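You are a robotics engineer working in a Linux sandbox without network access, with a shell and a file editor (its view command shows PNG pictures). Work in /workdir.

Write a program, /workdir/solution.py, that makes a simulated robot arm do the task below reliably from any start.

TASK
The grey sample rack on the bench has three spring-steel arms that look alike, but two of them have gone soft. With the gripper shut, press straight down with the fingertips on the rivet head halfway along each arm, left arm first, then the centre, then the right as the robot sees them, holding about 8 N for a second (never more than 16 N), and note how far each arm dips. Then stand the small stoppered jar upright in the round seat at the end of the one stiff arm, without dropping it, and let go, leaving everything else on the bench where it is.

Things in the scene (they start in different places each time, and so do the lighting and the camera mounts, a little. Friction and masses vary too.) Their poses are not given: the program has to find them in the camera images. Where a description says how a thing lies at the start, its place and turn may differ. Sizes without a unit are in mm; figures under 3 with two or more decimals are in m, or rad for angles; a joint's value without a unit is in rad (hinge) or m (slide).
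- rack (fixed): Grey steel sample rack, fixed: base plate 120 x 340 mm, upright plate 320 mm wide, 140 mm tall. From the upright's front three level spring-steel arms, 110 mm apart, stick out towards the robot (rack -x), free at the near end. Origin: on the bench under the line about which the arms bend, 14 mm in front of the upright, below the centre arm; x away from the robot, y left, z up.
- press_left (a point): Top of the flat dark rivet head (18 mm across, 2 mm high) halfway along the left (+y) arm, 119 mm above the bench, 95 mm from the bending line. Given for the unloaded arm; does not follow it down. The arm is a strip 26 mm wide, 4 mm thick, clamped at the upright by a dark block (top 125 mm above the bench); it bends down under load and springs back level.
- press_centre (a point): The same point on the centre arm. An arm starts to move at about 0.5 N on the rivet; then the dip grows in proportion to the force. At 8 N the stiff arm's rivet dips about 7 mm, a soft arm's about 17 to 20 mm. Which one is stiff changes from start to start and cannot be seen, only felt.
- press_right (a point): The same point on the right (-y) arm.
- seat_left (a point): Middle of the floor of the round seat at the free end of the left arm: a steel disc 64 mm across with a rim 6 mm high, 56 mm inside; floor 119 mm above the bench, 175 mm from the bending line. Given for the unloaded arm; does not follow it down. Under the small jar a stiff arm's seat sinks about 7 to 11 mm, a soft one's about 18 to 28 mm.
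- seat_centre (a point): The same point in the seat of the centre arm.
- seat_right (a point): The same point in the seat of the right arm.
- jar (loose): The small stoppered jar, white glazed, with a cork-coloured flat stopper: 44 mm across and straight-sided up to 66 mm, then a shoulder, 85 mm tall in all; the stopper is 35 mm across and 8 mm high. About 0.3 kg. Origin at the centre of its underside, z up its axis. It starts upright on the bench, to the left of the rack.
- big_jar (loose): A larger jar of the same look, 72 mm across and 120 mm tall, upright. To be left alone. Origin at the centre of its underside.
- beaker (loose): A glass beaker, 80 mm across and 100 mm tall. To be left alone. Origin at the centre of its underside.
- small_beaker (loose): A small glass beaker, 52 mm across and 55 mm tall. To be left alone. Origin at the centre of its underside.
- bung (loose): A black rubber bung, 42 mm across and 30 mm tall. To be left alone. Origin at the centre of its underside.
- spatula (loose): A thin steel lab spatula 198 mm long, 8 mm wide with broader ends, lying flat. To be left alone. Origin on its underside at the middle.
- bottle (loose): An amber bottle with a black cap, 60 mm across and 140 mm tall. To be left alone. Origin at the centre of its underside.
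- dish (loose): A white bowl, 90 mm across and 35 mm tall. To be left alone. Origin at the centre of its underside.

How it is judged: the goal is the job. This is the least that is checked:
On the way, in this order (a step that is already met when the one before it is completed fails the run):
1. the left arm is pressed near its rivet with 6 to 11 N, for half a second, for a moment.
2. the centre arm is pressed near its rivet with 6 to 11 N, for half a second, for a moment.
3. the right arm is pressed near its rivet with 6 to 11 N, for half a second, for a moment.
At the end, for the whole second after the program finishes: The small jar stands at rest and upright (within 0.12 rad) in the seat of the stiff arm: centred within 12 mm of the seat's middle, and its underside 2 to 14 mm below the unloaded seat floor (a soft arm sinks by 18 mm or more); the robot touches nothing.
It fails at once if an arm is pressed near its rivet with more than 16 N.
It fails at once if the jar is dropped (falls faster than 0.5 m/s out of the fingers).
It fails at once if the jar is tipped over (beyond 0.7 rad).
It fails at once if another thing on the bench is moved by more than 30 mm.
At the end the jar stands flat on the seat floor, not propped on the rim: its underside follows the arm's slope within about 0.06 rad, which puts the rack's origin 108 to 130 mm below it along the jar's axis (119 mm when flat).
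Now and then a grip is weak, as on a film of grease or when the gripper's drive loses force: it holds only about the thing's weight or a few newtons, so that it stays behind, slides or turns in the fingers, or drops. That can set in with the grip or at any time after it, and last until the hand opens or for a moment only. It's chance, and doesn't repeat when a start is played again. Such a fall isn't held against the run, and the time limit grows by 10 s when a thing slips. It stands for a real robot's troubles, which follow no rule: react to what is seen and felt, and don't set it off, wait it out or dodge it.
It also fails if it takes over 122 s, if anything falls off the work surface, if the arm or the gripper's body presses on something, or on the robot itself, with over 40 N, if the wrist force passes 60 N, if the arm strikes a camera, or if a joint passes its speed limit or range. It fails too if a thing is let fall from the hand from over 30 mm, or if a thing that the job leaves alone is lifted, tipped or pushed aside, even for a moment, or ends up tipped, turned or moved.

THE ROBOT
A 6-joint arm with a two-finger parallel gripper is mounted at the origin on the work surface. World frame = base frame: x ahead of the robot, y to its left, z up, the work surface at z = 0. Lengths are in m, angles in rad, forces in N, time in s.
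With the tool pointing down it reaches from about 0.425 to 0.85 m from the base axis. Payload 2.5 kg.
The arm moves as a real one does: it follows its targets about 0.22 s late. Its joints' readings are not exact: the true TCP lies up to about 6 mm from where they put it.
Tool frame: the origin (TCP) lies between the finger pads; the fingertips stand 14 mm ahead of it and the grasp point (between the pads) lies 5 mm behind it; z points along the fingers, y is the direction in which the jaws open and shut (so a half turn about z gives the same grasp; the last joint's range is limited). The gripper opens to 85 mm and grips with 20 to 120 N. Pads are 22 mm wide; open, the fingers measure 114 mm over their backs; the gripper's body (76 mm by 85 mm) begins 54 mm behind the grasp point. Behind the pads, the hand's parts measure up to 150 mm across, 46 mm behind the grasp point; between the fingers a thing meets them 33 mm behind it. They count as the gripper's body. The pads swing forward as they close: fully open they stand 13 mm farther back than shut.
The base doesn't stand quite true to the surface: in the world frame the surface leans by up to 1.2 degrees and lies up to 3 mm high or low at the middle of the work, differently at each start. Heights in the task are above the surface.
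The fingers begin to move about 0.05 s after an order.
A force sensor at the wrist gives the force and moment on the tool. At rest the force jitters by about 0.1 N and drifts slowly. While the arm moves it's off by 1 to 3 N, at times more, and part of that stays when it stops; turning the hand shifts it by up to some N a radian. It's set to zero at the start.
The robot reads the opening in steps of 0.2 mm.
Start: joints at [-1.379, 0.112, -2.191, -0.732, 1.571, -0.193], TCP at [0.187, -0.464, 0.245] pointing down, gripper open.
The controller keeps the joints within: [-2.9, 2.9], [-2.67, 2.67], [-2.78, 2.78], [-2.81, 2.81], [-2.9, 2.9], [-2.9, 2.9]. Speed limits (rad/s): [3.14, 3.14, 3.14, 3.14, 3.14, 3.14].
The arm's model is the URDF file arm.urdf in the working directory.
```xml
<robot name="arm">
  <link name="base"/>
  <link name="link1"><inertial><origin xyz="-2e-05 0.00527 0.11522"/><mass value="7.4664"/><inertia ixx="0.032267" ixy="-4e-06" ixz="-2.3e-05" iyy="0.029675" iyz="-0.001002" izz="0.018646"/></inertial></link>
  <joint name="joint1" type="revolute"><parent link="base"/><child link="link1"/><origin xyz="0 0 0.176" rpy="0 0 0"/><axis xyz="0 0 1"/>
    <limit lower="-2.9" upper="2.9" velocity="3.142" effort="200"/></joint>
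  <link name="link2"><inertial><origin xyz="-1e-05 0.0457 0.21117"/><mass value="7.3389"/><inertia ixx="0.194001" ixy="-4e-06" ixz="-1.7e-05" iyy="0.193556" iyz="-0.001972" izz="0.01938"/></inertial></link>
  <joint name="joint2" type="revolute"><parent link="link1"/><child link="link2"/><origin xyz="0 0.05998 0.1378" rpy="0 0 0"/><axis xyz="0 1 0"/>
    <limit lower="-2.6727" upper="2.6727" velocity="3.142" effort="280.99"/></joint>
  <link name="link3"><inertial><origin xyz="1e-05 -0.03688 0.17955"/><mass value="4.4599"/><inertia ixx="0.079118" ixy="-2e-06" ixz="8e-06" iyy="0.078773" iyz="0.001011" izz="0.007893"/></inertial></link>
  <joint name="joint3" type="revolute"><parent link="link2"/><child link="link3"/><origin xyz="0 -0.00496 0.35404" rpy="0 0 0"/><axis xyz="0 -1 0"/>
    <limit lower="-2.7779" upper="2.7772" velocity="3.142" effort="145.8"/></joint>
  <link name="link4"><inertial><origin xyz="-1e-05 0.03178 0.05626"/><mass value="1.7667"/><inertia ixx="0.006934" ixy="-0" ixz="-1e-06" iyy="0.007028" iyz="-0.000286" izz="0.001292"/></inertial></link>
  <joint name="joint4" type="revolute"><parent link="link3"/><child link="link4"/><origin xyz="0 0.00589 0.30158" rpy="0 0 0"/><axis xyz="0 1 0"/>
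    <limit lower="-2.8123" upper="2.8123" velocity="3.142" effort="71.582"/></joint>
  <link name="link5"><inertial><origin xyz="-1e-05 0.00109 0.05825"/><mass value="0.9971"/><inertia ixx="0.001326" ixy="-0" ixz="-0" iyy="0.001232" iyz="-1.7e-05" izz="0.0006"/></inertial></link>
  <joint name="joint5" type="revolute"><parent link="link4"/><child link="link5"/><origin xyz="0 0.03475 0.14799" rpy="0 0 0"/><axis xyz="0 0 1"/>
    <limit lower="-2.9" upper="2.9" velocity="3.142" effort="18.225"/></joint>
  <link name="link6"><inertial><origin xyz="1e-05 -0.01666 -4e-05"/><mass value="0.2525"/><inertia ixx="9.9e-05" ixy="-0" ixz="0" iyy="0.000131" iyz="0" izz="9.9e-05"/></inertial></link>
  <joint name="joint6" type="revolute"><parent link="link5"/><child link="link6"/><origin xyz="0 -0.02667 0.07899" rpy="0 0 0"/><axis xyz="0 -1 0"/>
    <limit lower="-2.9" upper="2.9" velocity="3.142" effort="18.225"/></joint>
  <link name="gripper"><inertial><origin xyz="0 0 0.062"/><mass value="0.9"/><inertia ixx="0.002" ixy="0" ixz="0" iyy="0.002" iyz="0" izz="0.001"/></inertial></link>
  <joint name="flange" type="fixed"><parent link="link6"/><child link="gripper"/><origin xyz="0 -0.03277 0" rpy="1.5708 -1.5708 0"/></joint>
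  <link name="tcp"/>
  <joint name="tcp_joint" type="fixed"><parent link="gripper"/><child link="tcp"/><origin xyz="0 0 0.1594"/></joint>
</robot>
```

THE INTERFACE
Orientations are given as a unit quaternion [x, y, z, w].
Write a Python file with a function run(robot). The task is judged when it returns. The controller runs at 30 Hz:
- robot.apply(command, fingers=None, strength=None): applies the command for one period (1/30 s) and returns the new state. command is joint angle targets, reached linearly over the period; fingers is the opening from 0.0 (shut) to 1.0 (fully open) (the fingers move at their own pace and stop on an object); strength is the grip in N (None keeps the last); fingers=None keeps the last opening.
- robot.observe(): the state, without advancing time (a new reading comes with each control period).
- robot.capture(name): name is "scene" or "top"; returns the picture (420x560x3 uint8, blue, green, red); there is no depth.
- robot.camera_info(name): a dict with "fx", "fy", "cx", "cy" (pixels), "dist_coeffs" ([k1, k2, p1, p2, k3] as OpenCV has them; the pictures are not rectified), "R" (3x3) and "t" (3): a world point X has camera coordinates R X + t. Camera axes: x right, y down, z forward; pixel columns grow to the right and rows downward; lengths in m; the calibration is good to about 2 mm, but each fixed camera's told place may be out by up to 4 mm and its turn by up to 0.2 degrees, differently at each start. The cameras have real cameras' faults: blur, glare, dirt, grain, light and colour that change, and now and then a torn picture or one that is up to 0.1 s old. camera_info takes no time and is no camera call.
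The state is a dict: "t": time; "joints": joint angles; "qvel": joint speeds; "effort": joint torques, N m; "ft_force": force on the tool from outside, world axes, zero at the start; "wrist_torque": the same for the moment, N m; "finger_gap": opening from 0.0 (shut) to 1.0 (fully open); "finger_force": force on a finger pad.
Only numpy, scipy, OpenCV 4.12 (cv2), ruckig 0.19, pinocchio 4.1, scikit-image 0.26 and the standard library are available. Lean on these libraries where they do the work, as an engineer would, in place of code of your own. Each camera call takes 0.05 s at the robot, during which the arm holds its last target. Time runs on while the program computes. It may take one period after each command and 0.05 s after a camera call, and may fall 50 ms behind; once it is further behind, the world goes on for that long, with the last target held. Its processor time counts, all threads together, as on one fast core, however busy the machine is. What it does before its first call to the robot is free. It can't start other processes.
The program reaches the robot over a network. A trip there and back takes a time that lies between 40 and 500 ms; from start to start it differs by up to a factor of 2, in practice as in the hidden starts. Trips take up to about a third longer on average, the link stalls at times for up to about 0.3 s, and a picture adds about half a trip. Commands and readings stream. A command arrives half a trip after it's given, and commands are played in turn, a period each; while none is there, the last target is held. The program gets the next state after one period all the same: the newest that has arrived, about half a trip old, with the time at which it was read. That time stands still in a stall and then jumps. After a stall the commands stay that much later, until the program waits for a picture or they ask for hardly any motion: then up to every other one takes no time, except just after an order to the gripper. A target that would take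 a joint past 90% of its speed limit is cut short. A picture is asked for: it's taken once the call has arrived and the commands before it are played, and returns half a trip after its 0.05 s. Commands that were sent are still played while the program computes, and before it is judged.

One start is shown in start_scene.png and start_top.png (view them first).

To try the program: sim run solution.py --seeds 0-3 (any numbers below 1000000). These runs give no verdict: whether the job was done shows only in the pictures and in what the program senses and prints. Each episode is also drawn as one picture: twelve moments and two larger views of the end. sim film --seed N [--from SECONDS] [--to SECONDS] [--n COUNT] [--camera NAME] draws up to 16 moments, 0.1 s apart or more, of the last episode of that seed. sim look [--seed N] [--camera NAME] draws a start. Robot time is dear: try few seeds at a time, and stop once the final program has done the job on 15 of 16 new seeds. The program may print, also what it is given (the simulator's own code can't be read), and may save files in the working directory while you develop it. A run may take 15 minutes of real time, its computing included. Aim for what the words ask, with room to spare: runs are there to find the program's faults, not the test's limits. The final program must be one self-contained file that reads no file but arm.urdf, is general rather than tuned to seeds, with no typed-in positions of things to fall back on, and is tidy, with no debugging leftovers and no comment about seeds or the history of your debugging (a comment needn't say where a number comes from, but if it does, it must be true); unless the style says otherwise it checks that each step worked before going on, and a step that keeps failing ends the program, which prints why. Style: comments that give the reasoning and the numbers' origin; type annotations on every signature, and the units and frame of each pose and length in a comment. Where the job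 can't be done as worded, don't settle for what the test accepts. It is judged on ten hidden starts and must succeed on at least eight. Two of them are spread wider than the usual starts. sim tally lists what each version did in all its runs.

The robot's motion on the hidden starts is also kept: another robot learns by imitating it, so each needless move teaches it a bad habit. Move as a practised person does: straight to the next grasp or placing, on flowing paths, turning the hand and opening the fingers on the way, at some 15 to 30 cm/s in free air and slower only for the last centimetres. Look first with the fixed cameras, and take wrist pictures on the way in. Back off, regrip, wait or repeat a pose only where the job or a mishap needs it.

View /workdir/start_scene.png

View /workdir/start_top.png

```bash
cd /workdir; ls -la; cat arm.urdf | head -60; sim --help; sim run --help; sim look --help; sim film --help; nproc; python --version
```

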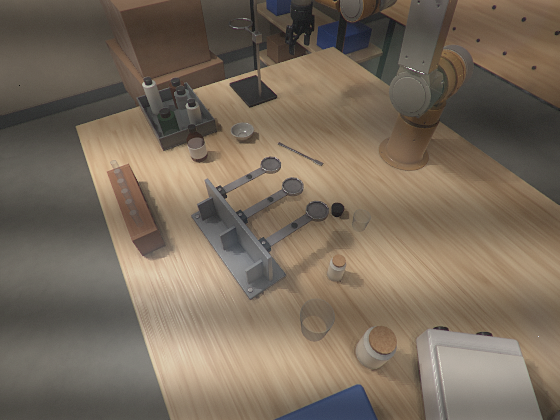

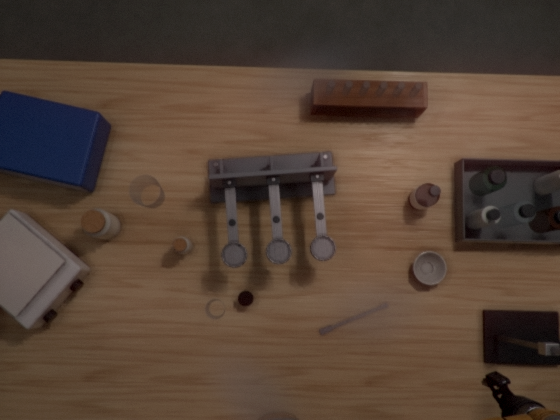

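```text
total 632
drwxr-xr-x  3 agent agent   4096 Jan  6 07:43 .
drwxr-xr-x 23 root  root    4096 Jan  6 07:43 ..
-rw-r--r--  1 agent agent   3065 Jan  1  1970 arm.urdf
drwxr-xr-x  2 agent agent   4096 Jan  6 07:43 pics
-rw-r--r--  1 agent agent 343073 Jan  1  1970 start_scene.png
-rw-r--r--  1 agent agent 283078 Jan  1  1970 start_top.png
<robot name="arm">
  <link name="base"/>
  <link name="link1"><inertial><origin xyz="-2e-05 0.00527 0.11522"/><mass value="7.4664"/><inertia ixx="0.032267" ixy="-4e-06" ixz="-2.3e-05" iyy="0.029675" iyz="-0.001002" izz="0.018646"/></inertial></link>
  <joint name="joint1" type="revolute"><parent link="base"/><child link="link1"/><origin xyz="0 0 0.176" rpy="0 0 0"/><axis xyz="0 0 1"/>
    <limit lower="-2.9" upper="2.9" velocity="3.142" effort="200"/></joint>
  <link name="link2"><inertial><origin xyz="-1e-05 0.0457 0.21117"/><mass value="7.3389"/><inertia ixx="0.194001" ixy="-4e-06" ixz="-1.7e-05" iyy="0.193556" iyz="-0.001972" izz="0.01938"/></inertial></link>
  <joint name="joint2" type="revolute"><parent link="link1"/><child link="link2"/><origin xyz="0 0.05998 0.1378" rpy="0 0 0"/><axis xyz="0 1 0"/>
    <limit lower="-2.6727" upper="2.6727" velocity="3.142" effort="280.99"/></joint>
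  <link name="link3"><inertial><origin xyz="1e-05 -0.03688 0.17955"/><mass value="4.4599"/><inertia ixx="0.079118" ixy="-2e-06" ixz="8e-06" iyy="0.078773" iyz="0.001011" izz="0.007893"/></inertial></link>
  <joint name="joint3" type="revolute"><parent link="link2"/><child link="link3"/><origin xyz="0 -0.00496 0.35404" rpy="0 0 0"/><axis xyz="0 -1 0"/>
    <limit lower="-2.7779" upper="2.7772" velocity="3.142" effort="145.8"/></joint>
  <link name="link4"><inertial><origin xyz="-1e-05 0.03178 0.05626"/><mass value="1.7667"/><inertia ixx="0.006934" ixy="-0" ixz="-1e-06" iyy="0.007028" iyz="-0.000286" izz="0.001292"/></inertial></link>
  <joint name="joint4" type="revolute"><parent link="link3"/><child link="link4"/><origin xyz="0 0.00589 0.30158" rpy="0 0 0"/><axis xyz="0 1 0"/>
    <limit lower="-2.8123" upper="2.8123" velocity="3.142" effort="71.582"/></joint>
  <link name="link5"><inertial><origin xyz="-1e-05 0.00109 0.05825"/><mass value="0.9971"/><inertia ixx="0.001326" ixy="-0" ixz="-0" iyy="0.001232" iyz="-1.7e-05" izz="0.0006"/></inertial></link>
  <joint name="joint5" type="revolute"><parent link="link4"/><child link="link5"/><origin xyz="0 0.03475 0.14799" rpy="0 0 0"/><axis xyz="0 0 1"/>
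    <limit lower="-2.9" upper="2.9" velocity="3.142" effort="18.225"/></joint>
  <link name="link6"><inertial><origin xyz="1e-05 -0.01666 -4e-05"/><mass value="0.2525"/><inertia ixx="9.9e-05" ixy="-0" ixz="0" iyy="0.000131" iyz="0" izz="9.9e-05"/></inertial></link>
  <joint name="joint6" type="revolute"><parent link="link5"/><child link="link6"/><origin xyz="0 -0.02667 0.07899" rpy="0 0 0"/><axis xyz="0 -1 0"/>
    <limit lower="-2.9" upper="2.9" velocity="3.142" effort="18.225"/></joint>
  <link name="gripper"><inertial><origin xyz="0 0 0.062"/><mass value="0.9"/><inertia ixx="0.002" ixy="0" ixz="0" iyy="0.002" iyz="0" izz="0.001"/></inertial></link>
  <joint name="flange" type="fixed"><parent link="link6"/><child link="gripper"/><origin xyz="0 -0.03277 0" rpy="1.5708 -1.5708 0"/></joint>
  <link name="tcp"/>
  <joint name="tcp_joint" type="fixed"><parent link="gripper"/><child link="tcp"/><origin xyz="0 0 0.1594"/></joint>
</robot>usage: sim [-h] {run,look,film,tally} ...

positional arguments:
  {run,look,film,tally}

options:
  -h, --help            show this help message and exit
usage: sim run [-h] [--seeds SEEDS] [--film] program

positional arguments:
  program

options:
  -h, --help     show this help message and exit
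  --seeds SEEDS
  --film
usage: sim look [-h] [--seed SEED] [--camera CAMERA]

options:
  -h, --help       show this help message and exit
  --seed SEED
  --camera CAMERA
usage: sim film [-h] [--seed SEED] [--from START] [--to STOP] [--n N]
                [--camera CAMERA]

options:
  -h, --help       show this help message and exit
  --seed SEED
  --from START
  --to STOP
  --n N
  --camera CAMERA
4
Python 3.13.15
```

```bash
cd /workdir; mkdir -p dev data; ls pics; cat > dev/grab.py <<'E'
import numpy as np, pickle, time, os
def run(robot):
    s=robot.observe(); print(s)
    d={'info':{n:robot.camera_info(n) for n in('top','scene')},'top':[],'scene':[]}
    print(d['info'])
    for k in range(3):
        for n in('top','scene'):
            d[n].append(robot.capture(n)); print(n,robot.observe()['t'])
    i=len(os.listdir('data'))
    pickle.dump(d,open(f'data/g{time.time_ns()}.pkl','wb'))
E
time sim run dev/grab.py --seeds 0-1; ls data pics; sim tally
```

```bash
cd /workdir; time sim look --seed 2 --camera top; sim look --seed 3; ls pics
```

```text
seed 0: ran (4.2 s)
  peaks (forces smoothed over 0.04 s; joint_speed as a share of its limit): {'wrist_N': 0.28, 'joint_speed': 0.0}
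  printed:
    {'t': 0.0, 'joints': array([-1.37948016,  0.11640496, -2.19823605, -0.72718412,  1.5707965 ,
           -0.19253106]), 'qvel': array([ 1.21584361e-03, -5.00052822e-03,  5.49416693e-03, -5.43541177e-03,
           -1.50734074e-03,  7.56947230e-05]), 'effort': array([-1.62716520e-01, -2.53465533e+01,  1.99655919e+01, -5.75545989e+00,
           -2.53851350e-03,  2.47251945e-03]), 'ft_force': array([0., 0., 0.]), 'wrist_torque': array([-4.00450541e-05, -5.63446704e-04,  3.40834771e-04]), 'finger_force': 0.0, 'finger_gap': 0.9988875878220139}
    {'top': {'fx': 517.8833333333333, 'fy': 517.8833333333333, 'cx': 274.71666666666664, 'cy': 230.14999999999998, 'dist_coeffs': array([0.0107, 0.    , 0.    , 0.    , 0.    ]), 'R': array([[-0.00592543, -0.99993902, -0.00931865],
           [-0.99506788,  0.00681881, -0.09896169],
           [ 0.0990192 ,  0.0086863 , -0.99504761]]), 't': array([0.02605021, 0.56857831, 1.32562419])}, 'scene': {'fx': 320.55625000000003, 'fy': 320.6525, 'cx': 281.67, 'cy': 203.83875, 'dist_coeffs': array([-0.0326 ,  0.03686, -0.00016, -0.00024, -0.01284]), 'R': array([[-0.8701673 ,  0.49260177,  0.01234398],
           [ 0.39370804,  0.710102  , -0.58373721],
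           [-0.29631546, -0.50308911, -0.81184881]]), 't': array([ 0.4578016 , -0.1907791 ,  1.21803734])}}
    top 0.3333
    scene 0.825
    top 1.3167
    scene 1.7667
    top 2.2583
    scene 2.7167
seed 1: ran (4.54 s)
  peaks (forces smoothed over 0.04 s; joint_speed as a share of its limit): {'wrist_N': 0.28, 'joint_speed': 0.0}
  printed:
    {'t': 0.0, 'joints': array([-1.37962442,  0.11646842, -2.19818619, -0.72721246,  1.57074503,
           -0.19249246]), 'qvel': array([ 0.00010906, -0.00388892,  0.00556234, -0.00512932,  0.00198015,
            0.001636  ]), 'effort': array([ 4.03552445e-01, -2.56270639e+01,  1.97967844e+01, -5.73994489e+00,
            2.83094001e-02,  5.97310233e-03]), 'ft_force': array([0., 0., 0.]), 'wrist_torque': array([0.00653067, 0.00435353, 0.00246083]), 'finger_force': 0.0, 'finger_gap': 0.9988875878220139}
    {'top': {'fx': 517.8833333333333, 'fy': 517.8833333333333, 'cx': 274.71666666666664, 'cy': 230.14999999999998, 'dist_coeffs': array([0.0107, 0.    , 0.    , 0.    , 0.    ]), 'R': array([[-2.04989414e-02, -9.99789712e-01,  5.70926885e-04],
           [-9.95728701e-01,  2.03642527e-02, -9.00536046e-02],
           [ 9.00230409e-02, -2.41449185e-03, -9.95936756e-01]]), 't': array([0.04524403, 0.56470041, 1.35294189])}, 'scene': {'fx': 320.55625000000003, 'fy': 320.6525, 'cx': 281.67, 'cy': 203.83875, 'dist_coeffs': array([-0.0326 ,  0.03686, -0.00016, -0.00024, -0.01284]), 'R': array([[-0.85302262,  0.52156381,  0.01798874],
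           [ 0.40854666,  0.68883558, -0.59882816],
           [-0.32471838, -0.50346472, -0.80067549]]), 't': array([ 0.44483262, -0.20486409,  1.19165331])}}
    top 0.3667
    scene 0.95
    top 1.4667
    scene 2.0583
    top 2.5583
    scene 3.0583
2 run
data:
g1799221519385193445.pkl
g1799221519725362112.pkl

pics:
version 1, dev/grab.py: 2 runs, on seeds 0-1; peak wrist force 0 N, highest fall 0 mm, largest shift of a thing to be left alone 0 mm
The program as it stands hasn't run.

real	0m6.409s
user	0m0.014s
sys	0m0.017s
```

```text
picture: /workdir/pics/look_1.png
picture: /workdir/pics/look_2.png
look_1.png
look_2.png

real	0m2.991s
user	0m0.021s
sys	0m0.008s
```

View /workdir/pics/look_1.png

View /workdir/pics/look_2.png

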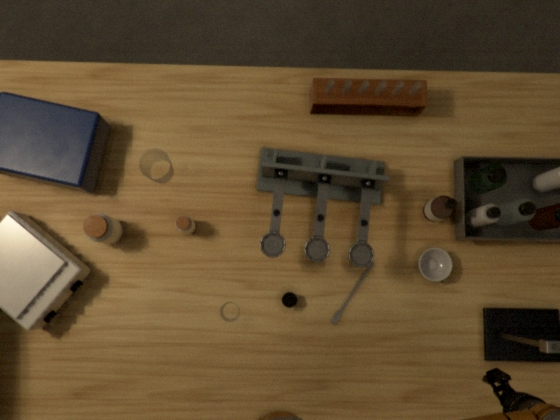

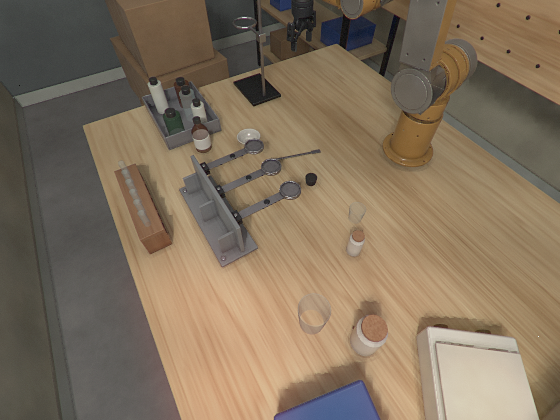

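```bash
cd /workdir; rm data/*; cat > dev/grab.py <<'E'
import numpy as np, pickle, time, os
def run(robot):
    d={'info':{n:robot.camera_info(n) for n in('top','scene')},'top':[],'scene':[]}
    for k in range(2):
        for n in('top','scene'):
            d[n].append(robot.capture(n))
    f=f'data/g{time.time_ns()}.pkl'
    pickle.dump(d,open(f,'wb')); print(f)
E
sim run dev/grab.py --seeds 0-19 > log.txt; python - <<'E'
import re,os
t=open('log.txt').read()
for s,f in re.findall(r'seed (\d+):.*?(data/g\d+\.pkl)',t,re.S): os.rename(f,f'data/s{int(s):03d}.pkl')
E
ls data pics; python - <<'E'
import pickle,cv2,numpy as np,glob
fs=sorted(glob.glob('/workdir/data/s*.pkl'))
for n,sl in(('top',np.s_[110:350,110:470]),('scene',np.s_[110:350,120:480])):
    ims=[pickle.load(open(f,'rb'))[n][0][sl] for f in fs]
    cv2.imwrite(f'/workdir/pics/m_{n}.png',np.vstack([np.hstack(ims[i*4:i*4+4]) for i in range(5)]))
E
```

```text
data:
s000.pkl
s001.pkl
s002.pkl
s003.pkl
s004.pkl
s005.pkl
s006.pkl
s007.pkl
s008.pkl
s009.pkl
s010.pkl
s011.pkl
s012.pkl
s013.pkl
s014.pkl
s015.pkl
s016.pkl
s017.pkl
s018.pkl
s019.pkl

pics:
look_1.png
look_2.png
```

View /workdir/pics/m_top.png

View /workdir/pics/m_scene.png

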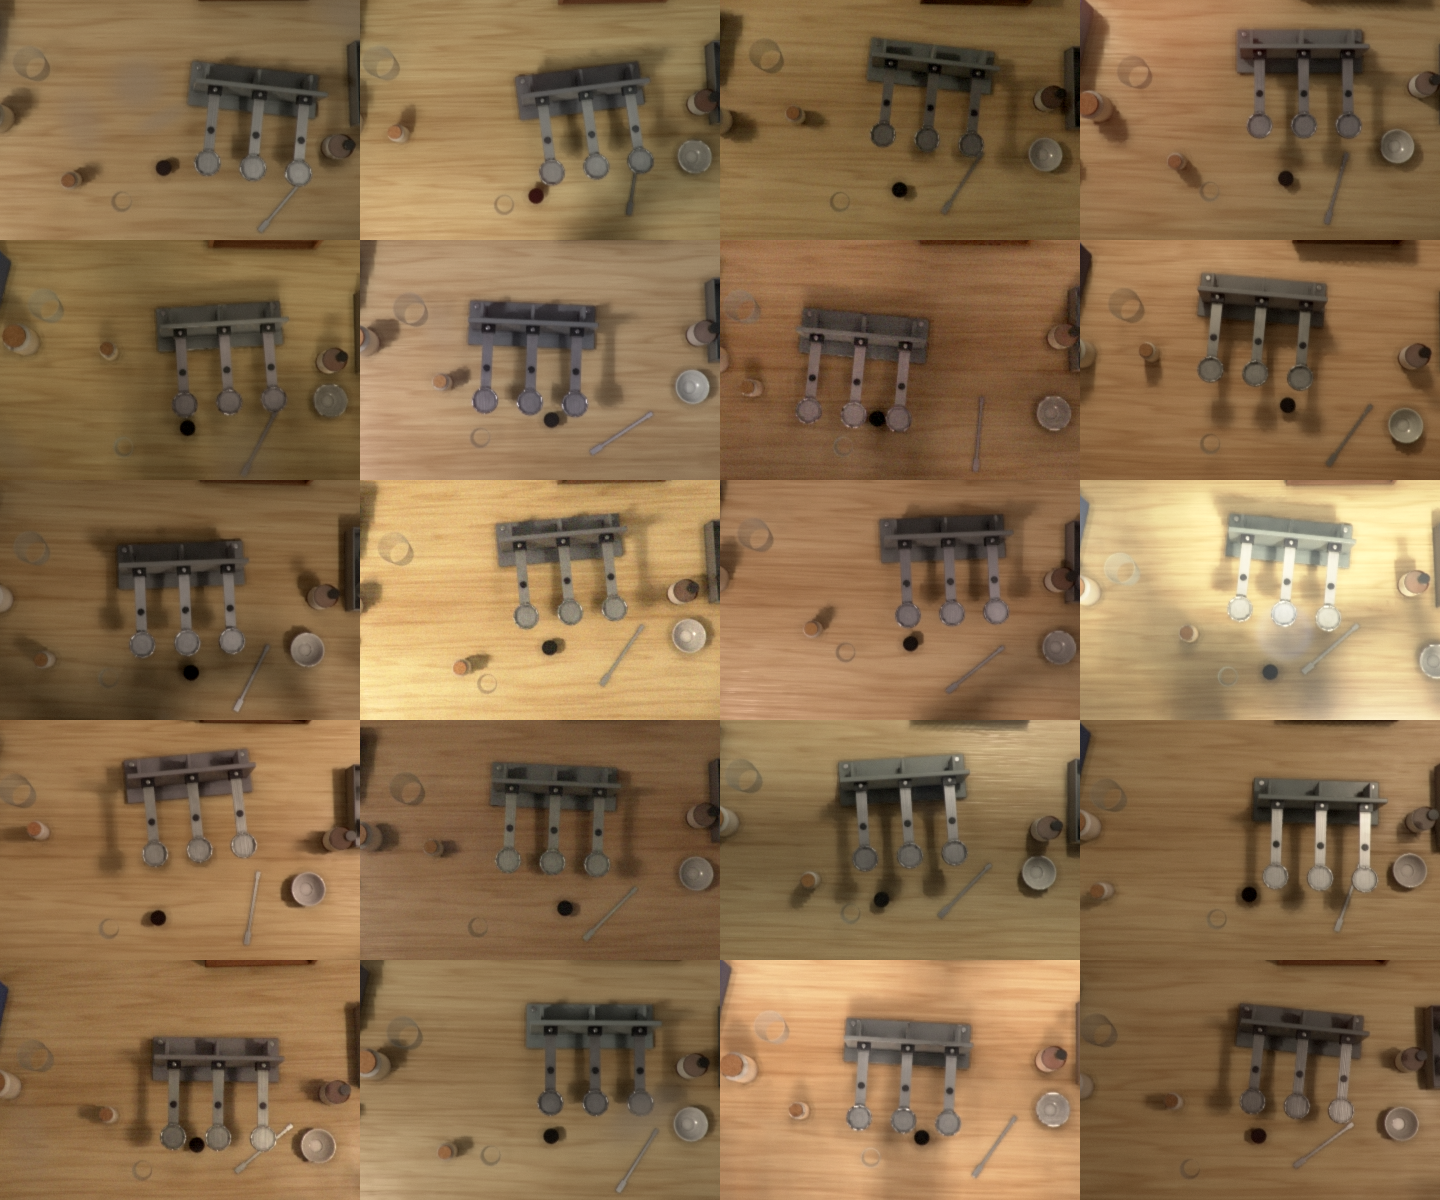

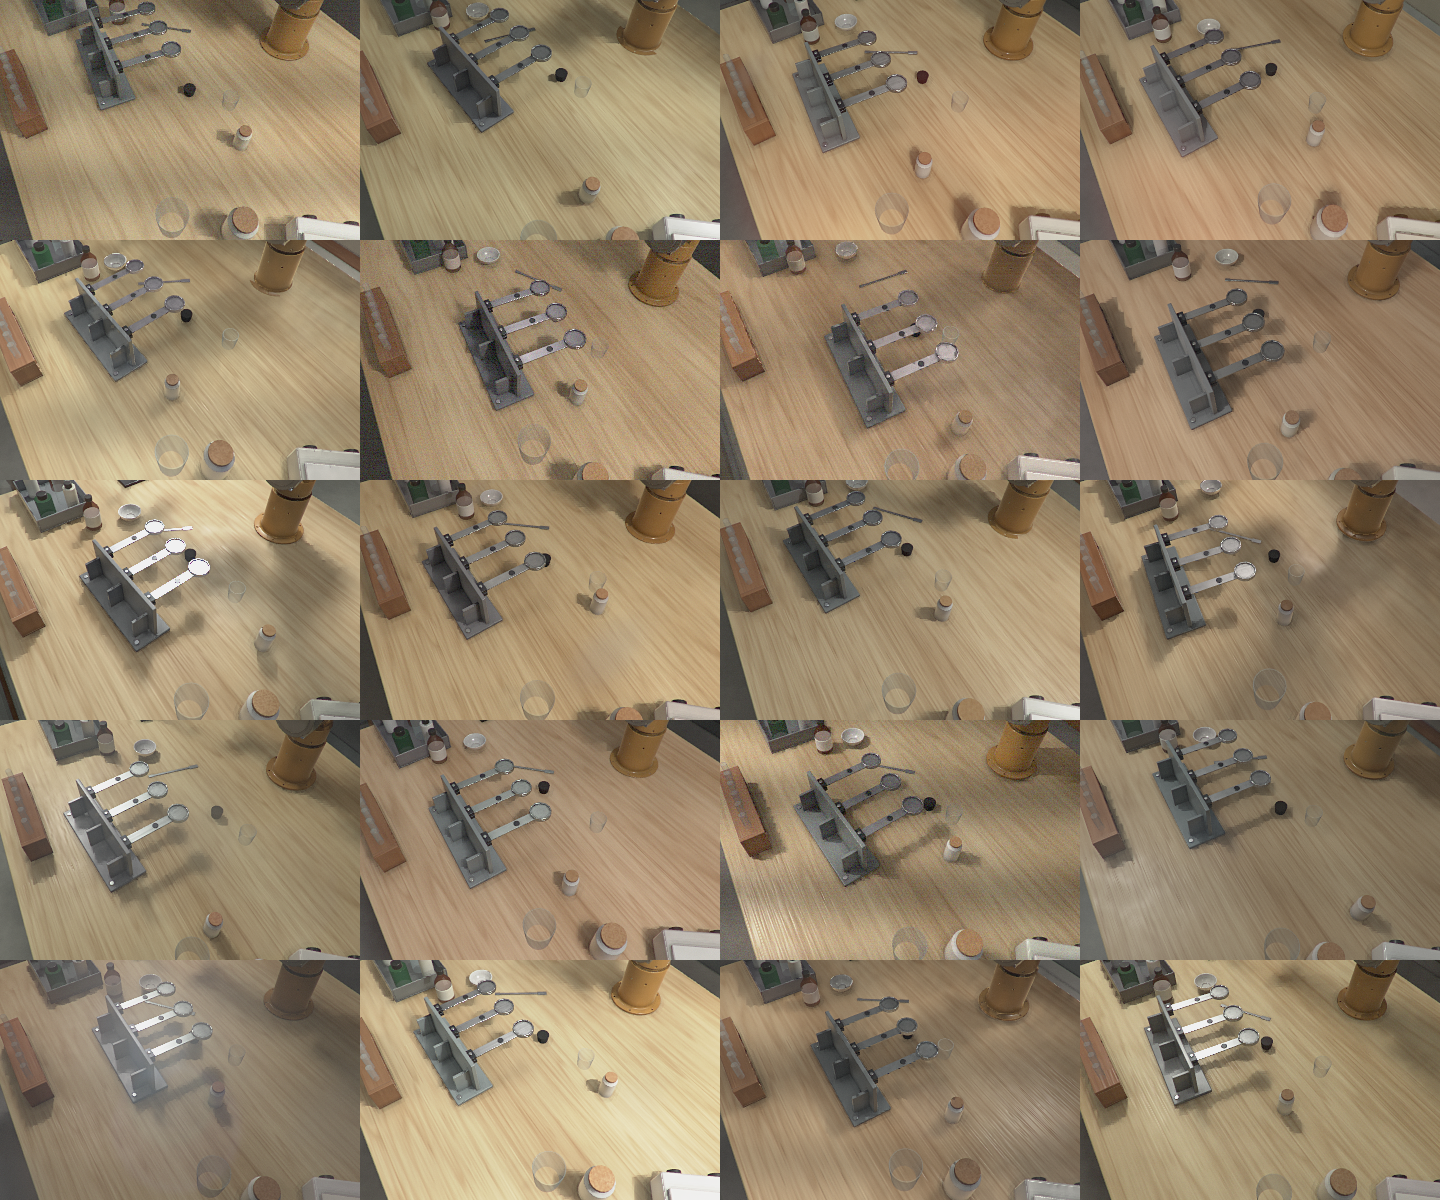

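```bash
cd /workdir; cat > dev/rect.py <<'E'
import pickle,cv2,numpy as np,glob
def load(s): return pickle.load(open(f'/workdir/data/s{s:03d}.pkl','rb'))
def proj(c,X):
    X=np.asarray(X,float); sh=X.shape[:-1]
    K=np.array([[c['fx'],0,c['cx']],[0,c['fy'],c['cy']],[0,0,1]])
    P=X.reshape(-1,3)@c['R'].T+c['t']; x=P[:,0]/P[:,2]; y=P[:,1]/P[:,2]
    k1,k2,p1,p2,k3=c['dist_coeffs']; r=x*x+y*y; f=1+r*(k1+r*(k2+r*k3))
    u=x*f+2*p1*x*y+p2*(r+2*x*x); v=y*f+p1*(r+2*y*y)+2*p2*x*y
    return np.stack([u*c['fx']+c['cx'],v*c['fy']+c['cy']],-1).reshape(*sh,2)
def rect(im,c,z,x0=.35,x1=.9,y0=-.35,y1=.5,res=.001):
    xs=np.arange(x1,x0,-res); ys=np.arange(y1,y0,-res)
    X,Y=np.meshgrid(xs,ys,indexing='ij')
    uv=proj(c,np.stack([X,Y,np.full_like(X,z)],-1)).astype(np.float32)
    return cv2.remap(im,uv[...,0],uv[...,1],cv2.INTER_CUBIC)
E
python - <<'E'
import sys; sys.path.insert(0,'/workdir/dev')
from rect import *
rows=[]
for s in (3,9):
    d=load(s)
    for n in ('top','scene'): print(n,-d['info'][n]['R'].T@d['info'][n]['t'])
    rows.append(np.hstack([rect(d[n][0],d['info'][n],.119) for n in('top','scene')]))
cv2.imwrite('/workdir/pics/a.png',np.vstack(rows))
d=load(3)
cv2.imwrite('/workdir/pics/b.png',np.vstack([cv2.resize(d['top'][0][130:300,170:420],None,fx=5,fy=5,interpolation=cv2.INTER_CUBIC),cv2.resize(d['scene'][0][120:280,160:410],None,fx=5,fy=5,interpolation=cv2.INTER_CUBIC)]))
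E
```

View /workdir/pics/a.png

View /workdir/pics/b.png

```text
top [0.41434931 0.02872956 1.39519188]
scene [0.83562725 0.51614261 0.85882917]
top [0.4460435  0.04462771 1.40018158]
scene [0.85405132 0.54430711 0.82911247]
```

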